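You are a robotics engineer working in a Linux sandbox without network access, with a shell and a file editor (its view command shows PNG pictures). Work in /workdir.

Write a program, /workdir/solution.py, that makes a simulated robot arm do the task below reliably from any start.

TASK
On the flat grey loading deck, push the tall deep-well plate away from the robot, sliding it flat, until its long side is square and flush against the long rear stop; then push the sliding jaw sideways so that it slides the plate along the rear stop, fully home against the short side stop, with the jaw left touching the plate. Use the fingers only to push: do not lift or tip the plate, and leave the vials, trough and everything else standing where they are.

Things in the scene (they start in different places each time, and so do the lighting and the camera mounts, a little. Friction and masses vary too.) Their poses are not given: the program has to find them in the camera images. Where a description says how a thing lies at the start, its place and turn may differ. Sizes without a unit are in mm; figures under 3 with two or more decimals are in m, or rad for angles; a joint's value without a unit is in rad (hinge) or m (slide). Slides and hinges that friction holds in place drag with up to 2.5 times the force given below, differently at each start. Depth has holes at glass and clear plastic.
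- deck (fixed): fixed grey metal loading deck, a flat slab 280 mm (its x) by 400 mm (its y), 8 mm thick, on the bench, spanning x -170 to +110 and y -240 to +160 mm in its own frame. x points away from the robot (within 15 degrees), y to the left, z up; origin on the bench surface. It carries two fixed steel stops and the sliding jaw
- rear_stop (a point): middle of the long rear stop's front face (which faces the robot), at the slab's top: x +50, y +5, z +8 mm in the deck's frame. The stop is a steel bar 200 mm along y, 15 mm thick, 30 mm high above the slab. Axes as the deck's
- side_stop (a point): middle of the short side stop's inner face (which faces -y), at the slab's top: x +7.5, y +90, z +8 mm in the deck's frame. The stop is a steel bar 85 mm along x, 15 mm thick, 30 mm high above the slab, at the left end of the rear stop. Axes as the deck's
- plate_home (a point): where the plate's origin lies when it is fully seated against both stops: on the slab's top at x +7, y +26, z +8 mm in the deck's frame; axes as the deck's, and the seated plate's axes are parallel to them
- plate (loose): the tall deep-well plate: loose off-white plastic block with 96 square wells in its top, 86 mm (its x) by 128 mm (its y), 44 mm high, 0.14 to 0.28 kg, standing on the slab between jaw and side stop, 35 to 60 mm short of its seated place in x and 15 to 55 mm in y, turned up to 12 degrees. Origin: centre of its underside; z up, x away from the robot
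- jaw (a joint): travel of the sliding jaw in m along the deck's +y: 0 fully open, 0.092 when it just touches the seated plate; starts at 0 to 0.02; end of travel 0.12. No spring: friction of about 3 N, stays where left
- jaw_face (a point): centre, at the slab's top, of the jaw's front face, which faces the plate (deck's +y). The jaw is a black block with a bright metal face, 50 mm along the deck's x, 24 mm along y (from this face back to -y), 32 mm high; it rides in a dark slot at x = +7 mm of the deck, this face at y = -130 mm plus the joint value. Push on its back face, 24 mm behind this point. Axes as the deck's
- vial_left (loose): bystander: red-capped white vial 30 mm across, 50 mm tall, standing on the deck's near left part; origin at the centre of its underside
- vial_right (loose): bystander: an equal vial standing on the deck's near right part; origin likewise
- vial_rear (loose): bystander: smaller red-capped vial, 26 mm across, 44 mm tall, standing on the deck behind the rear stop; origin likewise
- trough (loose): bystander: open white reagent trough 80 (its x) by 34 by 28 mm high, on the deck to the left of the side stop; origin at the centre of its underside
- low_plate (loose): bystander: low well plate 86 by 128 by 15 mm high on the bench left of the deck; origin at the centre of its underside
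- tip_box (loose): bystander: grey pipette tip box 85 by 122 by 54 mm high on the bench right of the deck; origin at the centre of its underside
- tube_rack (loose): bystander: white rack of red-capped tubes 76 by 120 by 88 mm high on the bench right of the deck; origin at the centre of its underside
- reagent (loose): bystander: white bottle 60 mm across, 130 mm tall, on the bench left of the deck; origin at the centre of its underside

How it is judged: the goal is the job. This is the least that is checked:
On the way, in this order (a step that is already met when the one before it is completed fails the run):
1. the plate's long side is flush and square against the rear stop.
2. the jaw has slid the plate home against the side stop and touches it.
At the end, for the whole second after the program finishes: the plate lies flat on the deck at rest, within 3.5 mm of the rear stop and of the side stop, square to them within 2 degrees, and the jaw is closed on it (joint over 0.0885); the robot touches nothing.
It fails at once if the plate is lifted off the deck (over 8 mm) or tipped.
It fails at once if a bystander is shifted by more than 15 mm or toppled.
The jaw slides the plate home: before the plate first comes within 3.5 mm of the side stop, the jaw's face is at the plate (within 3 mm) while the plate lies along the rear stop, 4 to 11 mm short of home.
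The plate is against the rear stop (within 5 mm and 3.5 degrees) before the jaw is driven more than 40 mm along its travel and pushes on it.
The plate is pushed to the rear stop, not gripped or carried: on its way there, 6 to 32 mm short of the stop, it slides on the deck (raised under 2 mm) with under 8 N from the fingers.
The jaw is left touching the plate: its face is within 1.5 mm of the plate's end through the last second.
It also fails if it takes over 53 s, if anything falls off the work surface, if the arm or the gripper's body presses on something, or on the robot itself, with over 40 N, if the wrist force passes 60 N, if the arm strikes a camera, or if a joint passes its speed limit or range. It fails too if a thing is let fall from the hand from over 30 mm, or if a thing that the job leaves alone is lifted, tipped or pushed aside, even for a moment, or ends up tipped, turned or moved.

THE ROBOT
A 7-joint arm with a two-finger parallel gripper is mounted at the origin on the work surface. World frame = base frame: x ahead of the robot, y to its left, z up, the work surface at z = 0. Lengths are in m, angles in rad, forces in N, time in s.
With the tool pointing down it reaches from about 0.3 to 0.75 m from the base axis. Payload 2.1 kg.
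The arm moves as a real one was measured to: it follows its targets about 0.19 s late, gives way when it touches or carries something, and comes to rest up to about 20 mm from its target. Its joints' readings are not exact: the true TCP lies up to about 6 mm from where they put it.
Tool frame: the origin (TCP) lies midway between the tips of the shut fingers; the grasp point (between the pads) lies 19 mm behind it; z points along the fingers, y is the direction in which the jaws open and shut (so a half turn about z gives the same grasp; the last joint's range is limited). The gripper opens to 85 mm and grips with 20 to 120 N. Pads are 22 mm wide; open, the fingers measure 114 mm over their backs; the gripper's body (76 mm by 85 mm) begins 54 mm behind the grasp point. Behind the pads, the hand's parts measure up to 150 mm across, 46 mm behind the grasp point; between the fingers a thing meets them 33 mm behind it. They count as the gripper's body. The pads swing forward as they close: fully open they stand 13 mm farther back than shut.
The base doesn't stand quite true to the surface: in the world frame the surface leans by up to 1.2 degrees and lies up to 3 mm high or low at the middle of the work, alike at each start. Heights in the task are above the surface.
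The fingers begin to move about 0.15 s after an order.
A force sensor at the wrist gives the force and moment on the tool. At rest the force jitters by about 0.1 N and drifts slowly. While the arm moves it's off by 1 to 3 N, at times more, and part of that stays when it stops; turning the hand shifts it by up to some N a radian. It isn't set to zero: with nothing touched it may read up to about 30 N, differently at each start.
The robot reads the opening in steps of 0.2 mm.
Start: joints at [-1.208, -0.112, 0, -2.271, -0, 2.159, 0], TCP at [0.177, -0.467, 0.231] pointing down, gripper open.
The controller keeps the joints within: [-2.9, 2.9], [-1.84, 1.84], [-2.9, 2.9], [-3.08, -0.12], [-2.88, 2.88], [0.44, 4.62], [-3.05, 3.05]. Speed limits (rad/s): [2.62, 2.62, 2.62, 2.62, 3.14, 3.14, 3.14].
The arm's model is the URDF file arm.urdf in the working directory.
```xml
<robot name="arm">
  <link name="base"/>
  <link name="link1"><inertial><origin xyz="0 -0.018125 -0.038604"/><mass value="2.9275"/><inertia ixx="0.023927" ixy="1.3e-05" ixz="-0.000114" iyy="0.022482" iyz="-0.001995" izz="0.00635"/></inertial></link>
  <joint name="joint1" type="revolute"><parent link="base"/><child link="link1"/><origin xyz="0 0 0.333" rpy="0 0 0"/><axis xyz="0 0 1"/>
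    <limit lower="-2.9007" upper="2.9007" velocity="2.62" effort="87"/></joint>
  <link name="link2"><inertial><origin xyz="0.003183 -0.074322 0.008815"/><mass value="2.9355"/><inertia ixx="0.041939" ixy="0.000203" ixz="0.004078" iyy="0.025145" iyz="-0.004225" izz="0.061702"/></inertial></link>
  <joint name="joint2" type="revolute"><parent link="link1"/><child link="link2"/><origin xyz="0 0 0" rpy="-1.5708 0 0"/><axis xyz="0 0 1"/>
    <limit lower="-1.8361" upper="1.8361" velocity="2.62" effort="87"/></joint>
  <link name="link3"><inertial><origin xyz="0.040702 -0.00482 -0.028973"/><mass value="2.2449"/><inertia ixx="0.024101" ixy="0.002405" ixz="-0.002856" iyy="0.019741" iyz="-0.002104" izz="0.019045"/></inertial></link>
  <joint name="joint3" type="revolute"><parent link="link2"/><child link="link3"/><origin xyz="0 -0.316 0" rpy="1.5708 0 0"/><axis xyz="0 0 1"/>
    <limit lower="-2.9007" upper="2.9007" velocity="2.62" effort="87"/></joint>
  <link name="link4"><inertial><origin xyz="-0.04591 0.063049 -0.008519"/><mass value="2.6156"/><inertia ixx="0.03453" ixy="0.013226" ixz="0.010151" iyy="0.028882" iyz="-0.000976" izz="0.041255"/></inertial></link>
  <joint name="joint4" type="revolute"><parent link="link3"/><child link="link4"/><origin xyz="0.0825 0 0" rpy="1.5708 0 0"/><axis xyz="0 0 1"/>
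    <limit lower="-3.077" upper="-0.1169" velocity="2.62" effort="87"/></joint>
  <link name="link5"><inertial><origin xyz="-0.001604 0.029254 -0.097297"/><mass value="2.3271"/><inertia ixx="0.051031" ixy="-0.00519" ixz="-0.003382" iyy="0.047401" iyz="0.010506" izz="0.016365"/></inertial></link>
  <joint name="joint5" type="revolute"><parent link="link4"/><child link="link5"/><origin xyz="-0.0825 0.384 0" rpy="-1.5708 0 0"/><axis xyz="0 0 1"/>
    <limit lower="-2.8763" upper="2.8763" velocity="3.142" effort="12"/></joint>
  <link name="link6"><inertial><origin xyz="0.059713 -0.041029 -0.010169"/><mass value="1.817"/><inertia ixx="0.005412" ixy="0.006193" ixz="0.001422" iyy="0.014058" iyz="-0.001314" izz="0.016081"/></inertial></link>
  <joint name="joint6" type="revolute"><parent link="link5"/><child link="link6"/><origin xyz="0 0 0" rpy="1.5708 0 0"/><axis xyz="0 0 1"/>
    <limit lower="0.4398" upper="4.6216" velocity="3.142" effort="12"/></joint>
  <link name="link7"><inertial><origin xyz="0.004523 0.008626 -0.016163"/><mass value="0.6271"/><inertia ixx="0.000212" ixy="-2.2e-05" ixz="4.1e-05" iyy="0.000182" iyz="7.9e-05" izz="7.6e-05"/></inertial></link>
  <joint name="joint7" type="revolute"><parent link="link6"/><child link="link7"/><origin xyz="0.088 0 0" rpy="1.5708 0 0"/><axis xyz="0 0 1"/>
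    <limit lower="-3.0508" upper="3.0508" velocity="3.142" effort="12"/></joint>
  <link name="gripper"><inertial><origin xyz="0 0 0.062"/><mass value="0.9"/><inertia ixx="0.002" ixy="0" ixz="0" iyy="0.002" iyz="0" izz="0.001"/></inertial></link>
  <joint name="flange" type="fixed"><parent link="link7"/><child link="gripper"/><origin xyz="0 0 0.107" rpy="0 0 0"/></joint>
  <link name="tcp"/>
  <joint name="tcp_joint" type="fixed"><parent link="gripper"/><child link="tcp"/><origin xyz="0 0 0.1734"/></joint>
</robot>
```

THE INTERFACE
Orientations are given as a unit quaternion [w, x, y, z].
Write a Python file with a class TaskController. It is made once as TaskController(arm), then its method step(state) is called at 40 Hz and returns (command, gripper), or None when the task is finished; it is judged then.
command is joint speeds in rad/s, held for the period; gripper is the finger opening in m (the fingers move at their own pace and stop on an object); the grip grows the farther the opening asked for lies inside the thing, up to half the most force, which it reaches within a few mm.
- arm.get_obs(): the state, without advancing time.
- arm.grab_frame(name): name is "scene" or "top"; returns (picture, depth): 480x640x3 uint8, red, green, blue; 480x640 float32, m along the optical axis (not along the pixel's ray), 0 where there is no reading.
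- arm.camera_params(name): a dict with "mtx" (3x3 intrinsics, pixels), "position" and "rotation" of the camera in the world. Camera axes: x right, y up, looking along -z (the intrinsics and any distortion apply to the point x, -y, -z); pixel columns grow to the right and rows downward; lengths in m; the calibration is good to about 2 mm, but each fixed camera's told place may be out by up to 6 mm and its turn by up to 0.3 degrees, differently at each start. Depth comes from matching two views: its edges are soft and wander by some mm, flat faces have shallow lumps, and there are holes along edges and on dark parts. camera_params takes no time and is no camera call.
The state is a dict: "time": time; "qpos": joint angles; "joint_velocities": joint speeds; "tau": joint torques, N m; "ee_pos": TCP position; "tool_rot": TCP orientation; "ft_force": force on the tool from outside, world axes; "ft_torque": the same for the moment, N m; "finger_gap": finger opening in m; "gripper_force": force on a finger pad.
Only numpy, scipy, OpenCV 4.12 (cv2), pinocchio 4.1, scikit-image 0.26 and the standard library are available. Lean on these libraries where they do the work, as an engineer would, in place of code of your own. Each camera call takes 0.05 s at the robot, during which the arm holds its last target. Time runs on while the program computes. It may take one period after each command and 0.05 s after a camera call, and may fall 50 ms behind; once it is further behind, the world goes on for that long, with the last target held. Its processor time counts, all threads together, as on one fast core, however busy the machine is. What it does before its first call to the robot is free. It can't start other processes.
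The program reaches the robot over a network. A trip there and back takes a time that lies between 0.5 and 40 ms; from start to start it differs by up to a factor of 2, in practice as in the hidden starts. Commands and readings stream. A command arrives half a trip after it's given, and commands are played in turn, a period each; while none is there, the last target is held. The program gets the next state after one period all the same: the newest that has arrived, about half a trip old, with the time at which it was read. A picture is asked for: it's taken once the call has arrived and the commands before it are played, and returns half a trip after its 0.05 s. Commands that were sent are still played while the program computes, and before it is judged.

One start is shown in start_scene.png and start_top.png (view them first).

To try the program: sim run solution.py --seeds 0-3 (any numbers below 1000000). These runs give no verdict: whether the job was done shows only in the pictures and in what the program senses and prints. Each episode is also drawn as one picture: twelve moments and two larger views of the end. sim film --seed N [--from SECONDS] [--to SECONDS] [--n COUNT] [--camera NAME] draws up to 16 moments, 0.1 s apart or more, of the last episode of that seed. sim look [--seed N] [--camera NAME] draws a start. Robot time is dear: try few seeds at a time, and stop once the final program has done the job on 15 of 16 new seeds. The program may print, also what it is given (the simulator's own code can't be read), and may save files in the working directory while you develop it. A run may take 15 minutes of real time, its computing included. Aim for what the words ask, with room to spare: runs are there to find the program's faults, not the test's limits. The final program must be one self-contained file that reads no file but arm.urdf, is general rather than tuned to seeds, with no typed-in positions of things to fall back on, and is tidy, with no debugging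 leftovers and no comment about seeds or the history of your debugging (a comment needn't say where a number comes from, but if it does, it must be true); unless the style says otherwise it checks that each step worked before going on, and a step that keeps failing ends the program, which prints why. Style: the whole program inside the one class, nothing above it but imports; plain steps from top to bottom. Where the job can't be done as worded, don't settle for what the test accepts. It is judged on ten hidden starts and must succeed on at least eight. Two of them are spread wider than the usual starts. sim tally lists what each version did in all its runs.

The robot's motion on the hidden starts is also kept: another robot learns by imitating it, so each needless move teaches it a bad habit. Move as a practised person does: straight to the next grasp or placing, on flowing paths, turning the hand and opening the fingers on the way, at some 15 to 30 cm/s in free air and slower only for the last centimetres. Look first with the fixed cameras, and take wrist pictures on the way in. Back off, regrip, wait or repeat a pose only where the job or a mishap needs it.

View /workdir/start_scene.png

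View /workdir/start_top.png

```bash
cd /workdir; ls -la; sim --help; sim run --help; sim look --help; sim film --help; nproc; python -c "import matplotlib; print(matplotlib.__version__)"
```

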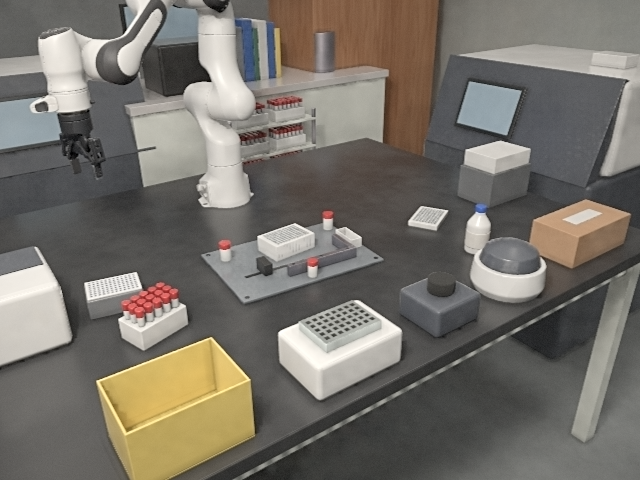

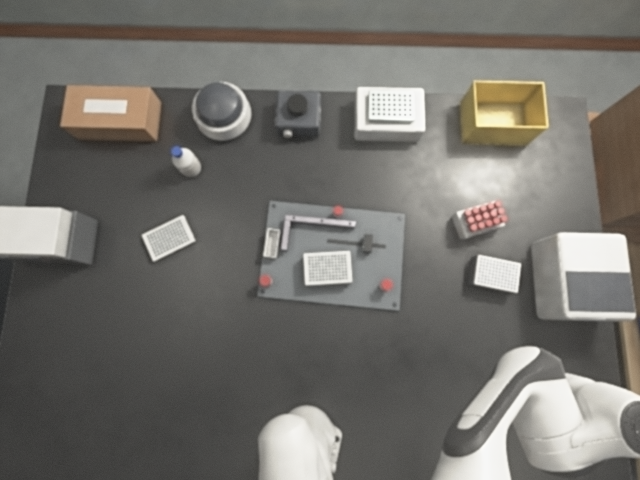

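```text
total 776
drwxr-xr-x  3 agent agent   4096 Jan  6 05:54 .
drwxr-xr-x 23 root  root    4096 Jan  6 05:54 ..
-rw-r--r--  1 agent agent   3548 Jan  1  1970 arm.urdf
drwxr-xr-x  2 agent agent   4096 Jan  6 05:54 pics
-rw-r--r--  1 agent agent 416607 Jan  1  1970 start_scene.png
-rw-r--r--  1 agent agent 359084 Jan  1  1970 start_top.png
usage: sim [-h] {run,look,film,tally} ...

positional arguments:
  {run,look,film,tally}

options:
  -h, --help            show this help message and exit
usage: sim run [-h] [--seeds SEEDS] [--film] program

positional arguments:
  program

options:
  -h, --help     show this help message and exit
  --seeds SEEDS
  --film
usage: sim look [-h] [--seed SEED] [--camera CAMERA]

options:
  -h, --help       show this help message and exit
  --seed SEED
  --camera CAMERA
usage: sim film [-h] [--seed SEED] [--from START] [--to STOP] [--n N]
                [--camera CAMERA]

options:
  -h, --help       show this help message and exit
  --seed SEED
  --from START
  --to STOP
  --n N
  --camera CAMERA
4
Traceback (most recent call last):
  File "<string>", line 1, in <module>
    import matplotlib; print(matplotlib.__version__)
    ^^^^^^^^^^^^^^^^^
ModuleNotFoundError: No module named 'matplotlib'
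```

```bash
cd /workdir; mkdir -p data; cat > cap.py <<'E'
import numpy as np, pickle, time
class TaskController:
    def __init__(s, arm): s.arm=arm
    def step(s, st):
        d={'st':st}
        for n in ('top','scene'):
            d[n]=[s.arm.grab_frame(n) for _ in range(3)]
            d[n+'_p']=s.arm.camera_params(n)
        pickle.dump(d,open('data/cap_%d.pkl'%time.time_ns(),'wb'))
        print(st, d['top_p'], d['scene_p'])
        return None
E
sim run cap.py --seeds 0-5; ls -la data pics
```

```text
seed 0: ran (1.71 s)
  peaks (forces smoothed over 0.04 s; joint_speed as a share of its limit): {'wrist_N': 0.05, 'joint_speed': 0.0}
  printed:
    {'time': 0.0, 'qpos': array([-1.20801489e+00, -1.03480033e-01,  1.02674649e-04, -2.27006037e+00,
           -2.51602665e-07,  2.15925428e+00,  2.93856272e-05]), 'joint_velocities': array([-8.71598318e-04, -8.90818192e-05, -9.97693305e-04,  1.22360883e-04,
            6.72822665e-05,  1.61177551e-03,  9.57808788e-04]), 'tau': array([ -0.37829849, -27.85038649,  -0.50124292,  23.56398377,
             0.65979538,   2.60663691,  -0.051562  ]), 'ee_pos': array([ 0.17730591, -0.46696822,  0.2275957 ]), 'tool_rot': array([-0.00207575,  0.82308138, -0.56791163, -0.00301812]), 'ft_force': array([  3.99427876,   7.76758362, -13.01648029]), 'ft_torque': array([ 0.2459692 , -0.01092264,  0.06538805]), 'gripper_force': 0.0, 'finger_gap': 0.08541} {'mtx': array([[409.40564688,   0.        , 324.19871175],
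           [  0.        , 409.40564688, 230.86917523],
           [  0.        ,   0.        ,   1.        ]]), 'position': array([ 0.28291187, -0.06088411,  1.15490656]), 'rotation': array([-0.69325766, -0.08203445,  0.07336206,  0.71223745])} {'mtx': array([[560.17742226,   0.        , 305.13394989],
           [  0.        , 560.17742226, 243.63954809],
           [  0.        ,   0.        ,   1.        ]]), 'position': array([ 1.57780082, -0.7599138 ,  0.702294  ]), 'rotation': array([0.75174139, 0.46243745, 0.23693179, 0.40607858])}
seed 1: ran (1.66 s)
  peaks (forces smoothed over 0.04 s; joint_speed as a share of its limit): {'wrist_N': 0.05, 'joint_speed': 0.0}
  printed:
    {'time': 0.0, 'qpos': array([-1.20799594e+00, -1.03462668e-01,  7.62508854e-05, -2.27007923e+00,
            5.10079095e-06,  2.15930439e+00, -8.06519443e-06]), 'joint_velocities': array([-0.00075607,  0.00020432,  0.00050961,  0.00080582,  0.00016645,
            0.00101209,  0.00118415]), 'tau': array([ -0.376803  , -27.83925867,  -0.49589337,  23.57723021,
             0.66970791,   2.61091077,  -0.05173623]), 'ee_pos': array([ 0.17730516, -0.46697298,  0.22758284]), 'tool_rot': array([-0.00207482,  0.82308911, -0.56790048, -0.00301032]), 'ft_force': array([ 1.18174676, -7.34048194, -3.35473298]), 'ft_torque': array([ 0.02272698, -0.01855875,  0.01801233]), 'gripper_force': 0.0, 'finger_gap': 0.08541} {'mtx': array([[409.40564688,   0.        , 324.19871175],
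           [  0.        , 409.40564688, 230.86917523],
           [  0.        ,   0.        ,   1.        ]]), 'position': array([ 0.26521204, -0.0505779 ,  1.17593597]), 'rotation': array([-0.68744285, -0.08678461,  0.07406996,  0.71721991])} {'mtx': array([[560.17742226,   0.        , 305.13394989],
           [  0.        , 560.17742226, 243.63954809],
           [  0.        ,   0.        ,   1.        ]]), 'position': array([ 1.58094876, -0.78084038,  0.66367886]), 'rotation': array([0.74828098, 0.47429856, 0.23650167, 0.39897796])}
seed 2: ran (1.67 s)
  peaks (forces smoothed over 0.04 s; joint_speed as a share of its limit): {'wrist_N': 0.05, 'joint_speed': 0.0}
  printed:
    {'time': 0.0, 'qpos': array([-1.20797044e+00, -1.03462020e-01,  8.84370545e-05, -2.27006214e+00,
           -1.55134716e-05,  2.15931959e+00,  4.56208070e-06]), 'joint_velocities': array([ 4.10930109e-04,  5.19536523e-04,  1.30060597e-04, -4.53603086e-04,
            6.89251335e-05,  6.08975634e-04,  9.39937061e-04]), 'tau': array([ -0.37849924, -27.84947275,  -0.51252479,  23.56386239,
             0.66284397,   2.60739214,  -0.0635985 ]), 'ee_pos': array([ 0.17732314, -0.46697847,  0.22759152]), 'tool_rot': array([-0.0020582 ,  0.82309952, -0.56788549, -0.00300256]), 'ft_force': array([ -0.29783208,  -2.85027853, -11.15320452]), 'ft_torque': array([ 0.06604101, -0.16031849,  0.03676816]), 'gripper_force': 0.0, 'finger_gap': 0.08541} {'mtx': array([[409.40564688,   0.        , 324.19871175],
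           [  0.        , 409.40564688, 230.86917523],
           [  0.        ,   0.        ,   1.        ]]), 'position': array([ 0.27659107, -0.03369181,  1.18156454]), 'rotation': array([-0.66469711, -0.07885257,  0.07924224,  0.73870203])} {'mtx': array([[560.17742226,   0.        , 305.13394989],
           [  0.        , 560.17742226, 243.63954809],
           [  0.        ,   0.        ,   1.        ]]), 'position': array([ 1.59723901, -0.7535784 ,  0.68832072]), 'rotation': array([0.75363188, 0.45783064, 0.24765323, 0.40137011])}
seed 3: ran (1.69 s)
  peaks (forces smoothed over 0.04 s; joint_speed as a share of its limit): {'wrist_N': 0.05, 'joint_speed': 0.0}
  printed:
    {'time': 0.0, 'qpos': array([-1.20798881e+00, -1.03465429e-01,  6.95125538e-05, -2.27006429e+00,
            3.06019142e-05,  2.15929441e+00,  1.05367193e-05]), 'joint_velocities': array([-1.45985549e-06,  6.75460313e-04, -4.99305269e-04, -2.69656908e-04,
           -3.13833622e-04, -6.82974714e-05,  8.36909773e-04]), 'tau': array([ -0.36720159, -27.84472078,  -0.50671507,  23.55369987,
             0.66255467,   2.61385101,  -0.0494138 ]), 'ee_pos': array([ 0.1773112 , -0.46697484,  0.22759009]), 'tool_rot': array([-0.0020816 ,  0.82307992, -0.56791382, -0.00300096]), 'ft_force': array([ 3.64670773, -0.05012032,  0.27130052]), 'ft_torque': array([-0.00716651, -0.05339232,  0.01985834]), 'gripper_force': 0.0, 'finger_gap': 0.08541} {'mtx': array([[409.40564688,   0.        , 324.19871175],
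           [  0.        , 409.40564688, 230.86917523],
           [  0.        ,   0.        ,   1.        ]]), 'position': array([ 0.28961283, -0.05050099,  1.18238217]), 'rotation': array([ 0.71123617,  0.07563087, -0.0610324 , -0.69620265])} {'mtx': array([[560.17742226,   0.        , 305.13394989],
           [  0.        , 560.17742226, 243.63954809],
           [  0.        ,   0.        ,   1.        ]]), 'position': array([ 1.59645204, -0.76903399,  0.6893929 ]), 'rotation': array([0.75231228, 0.46020412, 0.24123157, 0.4050256 ])}
seed 4: ran (1.68 s)
  peaks (forces smoothed over 0.04 s; joint_speed as a share of its limit): {'wrist_N': 0.05, 'joint_speed': 0.0}
  printed:
    {'time': 0.0, 'qpos': array([-1.20799148e+00, -1.03461870e-01,  8.30866459e-05, -2.27004910e+00,
            9.05319989e-06,  2.15929312e+00, -3.05801024e-05]), 'joint_velocities': array([-3.09980882e-04, -1.12719612e-04, -7.06095705e-04,  3.08686283e-04,
           -1.08292124e-05,  2.54147289e-04,  8.34861369e-04]), 'tau': array([ -0.37450582, -27.85847856,  -0.51078154,  23.56590311,
             0.65749248,   2.6220417 ,  -0.06629422]), 'ee_pos': array([ 0.17731446, -0.46697977,  0.22759504]), 'tool_rot': array([-0.00207077,  0.8230981 , -0.5678875 , -0.00300214]), 'ft_force': array([-9.03562294, -0.72346634, -2.75168067]), 'ft_torque': array([-0.02426997,  0.2365509 ,  0.08911048]), 'gripper_force': 0.0, 'finger_gap': 0.08541} {'mtx': array([[409.40564688,   0.        , 324.19871175],
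           [  0.        , 409.40564688, 230.86917523],
           [  0.        ,   0.        ,   1.        ]]), 'position': array([ 0.26623762, -0.0637227 ,  1.17916832]), 'rotation': array([ 0.73196634,  0.08748417, -0.0747971 , -0.67154835])} {'mtx': array([[560.17742226,   0.        , 305.13394989],
           [  0.        , 560.17742226, 243.63954809],
           [  0.        ,   0.        ,   1.        ]]), 'position': array([ 1.59402533, -0.74394842,  0.68932836]), 'rotation': array([0.74763538, 0.46591415, 0.24771085, 0.40324271])}
seed 5: ran (1.69 s)
  peaks (forces smoothed over 0.04 s; joint_speed as a share of its limit): {'wrist_N': 0.05, 'joint_speed': 0.0}
  printed:
    {'time': 0.0, 'qpos': array([-1.20798739e+00, -1.03481961e-01,  7.81599255e-05, -2.27009319e+00,
            1.26525506e-05,  2.15926931e+00, -3.63188322e-05]), 'joint_velocities': array([-4.69061657e-04, -4.62201335e-04, -1.03151183e-04,  1.10045097e-04,
            3.44059871e-05, -5.84018478e-04,  3.76806576e-04]), 'tau': array([ -0.36986443, -27.86118132,  -0.50058271,  23.5485778 ,
             0.65548444,   2.60462856,  -0.0470209 ]), 'ee_pos': array([ 0.17730642, -0.46695773,  0.22758318]), 'tool_rot': array([-0.00208579,  0.82309886, -0.56788625, -0.00302082]), 'ft_force': array([ 1.81515684, -9.14994124, -1.77546924]), 'ft_torque': array([-0.61774752, -0.06374335, -0.275314  ]), 'gripper_force': 0.0, 'finger_gap': 0.08541} {'mtx': array([[409.40564688,   0.        , 324.19871175],
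           [  0.        , 409.40564688, 230.86917523],
           [  0.        ,   0.        ,   1.        ]]), 'position': array([ 0.27524653, -0.03862321,  1.16724032]), 'rotation': array([-0.66370455, -0.07810493,  0.07466244,  0.74014958])} {'mtx': array([[560.17742226,   0.        , 305.13394989],
           [  0.        , 560.17742226, 243.63954809],
           [  0.        ,   0.        ,   1.        ]]), 'position': array([ 1.58426301, -0.77193926,  0.68807327]), 'rotation': array([0.74702182, 0.46948304, 0.23397089, 0.40841364])}
6 run
data:
total 75632
drwxr-xr-x 2 agent agent     4096 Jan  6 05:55 .
drwxr-xr-x 4 agent agent     4096 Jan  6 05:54 ..
-rw-r--r-- 1 agent agent 12904319 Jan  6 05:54 cap_1799214898476393089.pkl
-rw-r--r-- 1 agent agent 12904319 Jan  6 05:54 cap_1799214898540140450.pkl
-rw-r--r-- 1 agent agent 12904319 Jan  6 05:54 cap_1799214898722537404.pkl
-rw-r--r-- 1 agent agent 12904319 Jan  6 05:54 cap_1799214898742706717.pkl
-rw-r--r-- 1 agent agent 12904319 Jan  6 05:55 cap_1799214905837813964.pkl
-rw-r--r-- 1 agent agent 12904319 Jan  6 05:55 cap_1799214905999804179.pkl

pics:
total 8
drwxr-xr-x 2 agent agent 4096 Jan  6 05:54 .
drwxr-xr-x 4 agent agent 4096 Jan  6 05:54 ..
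```

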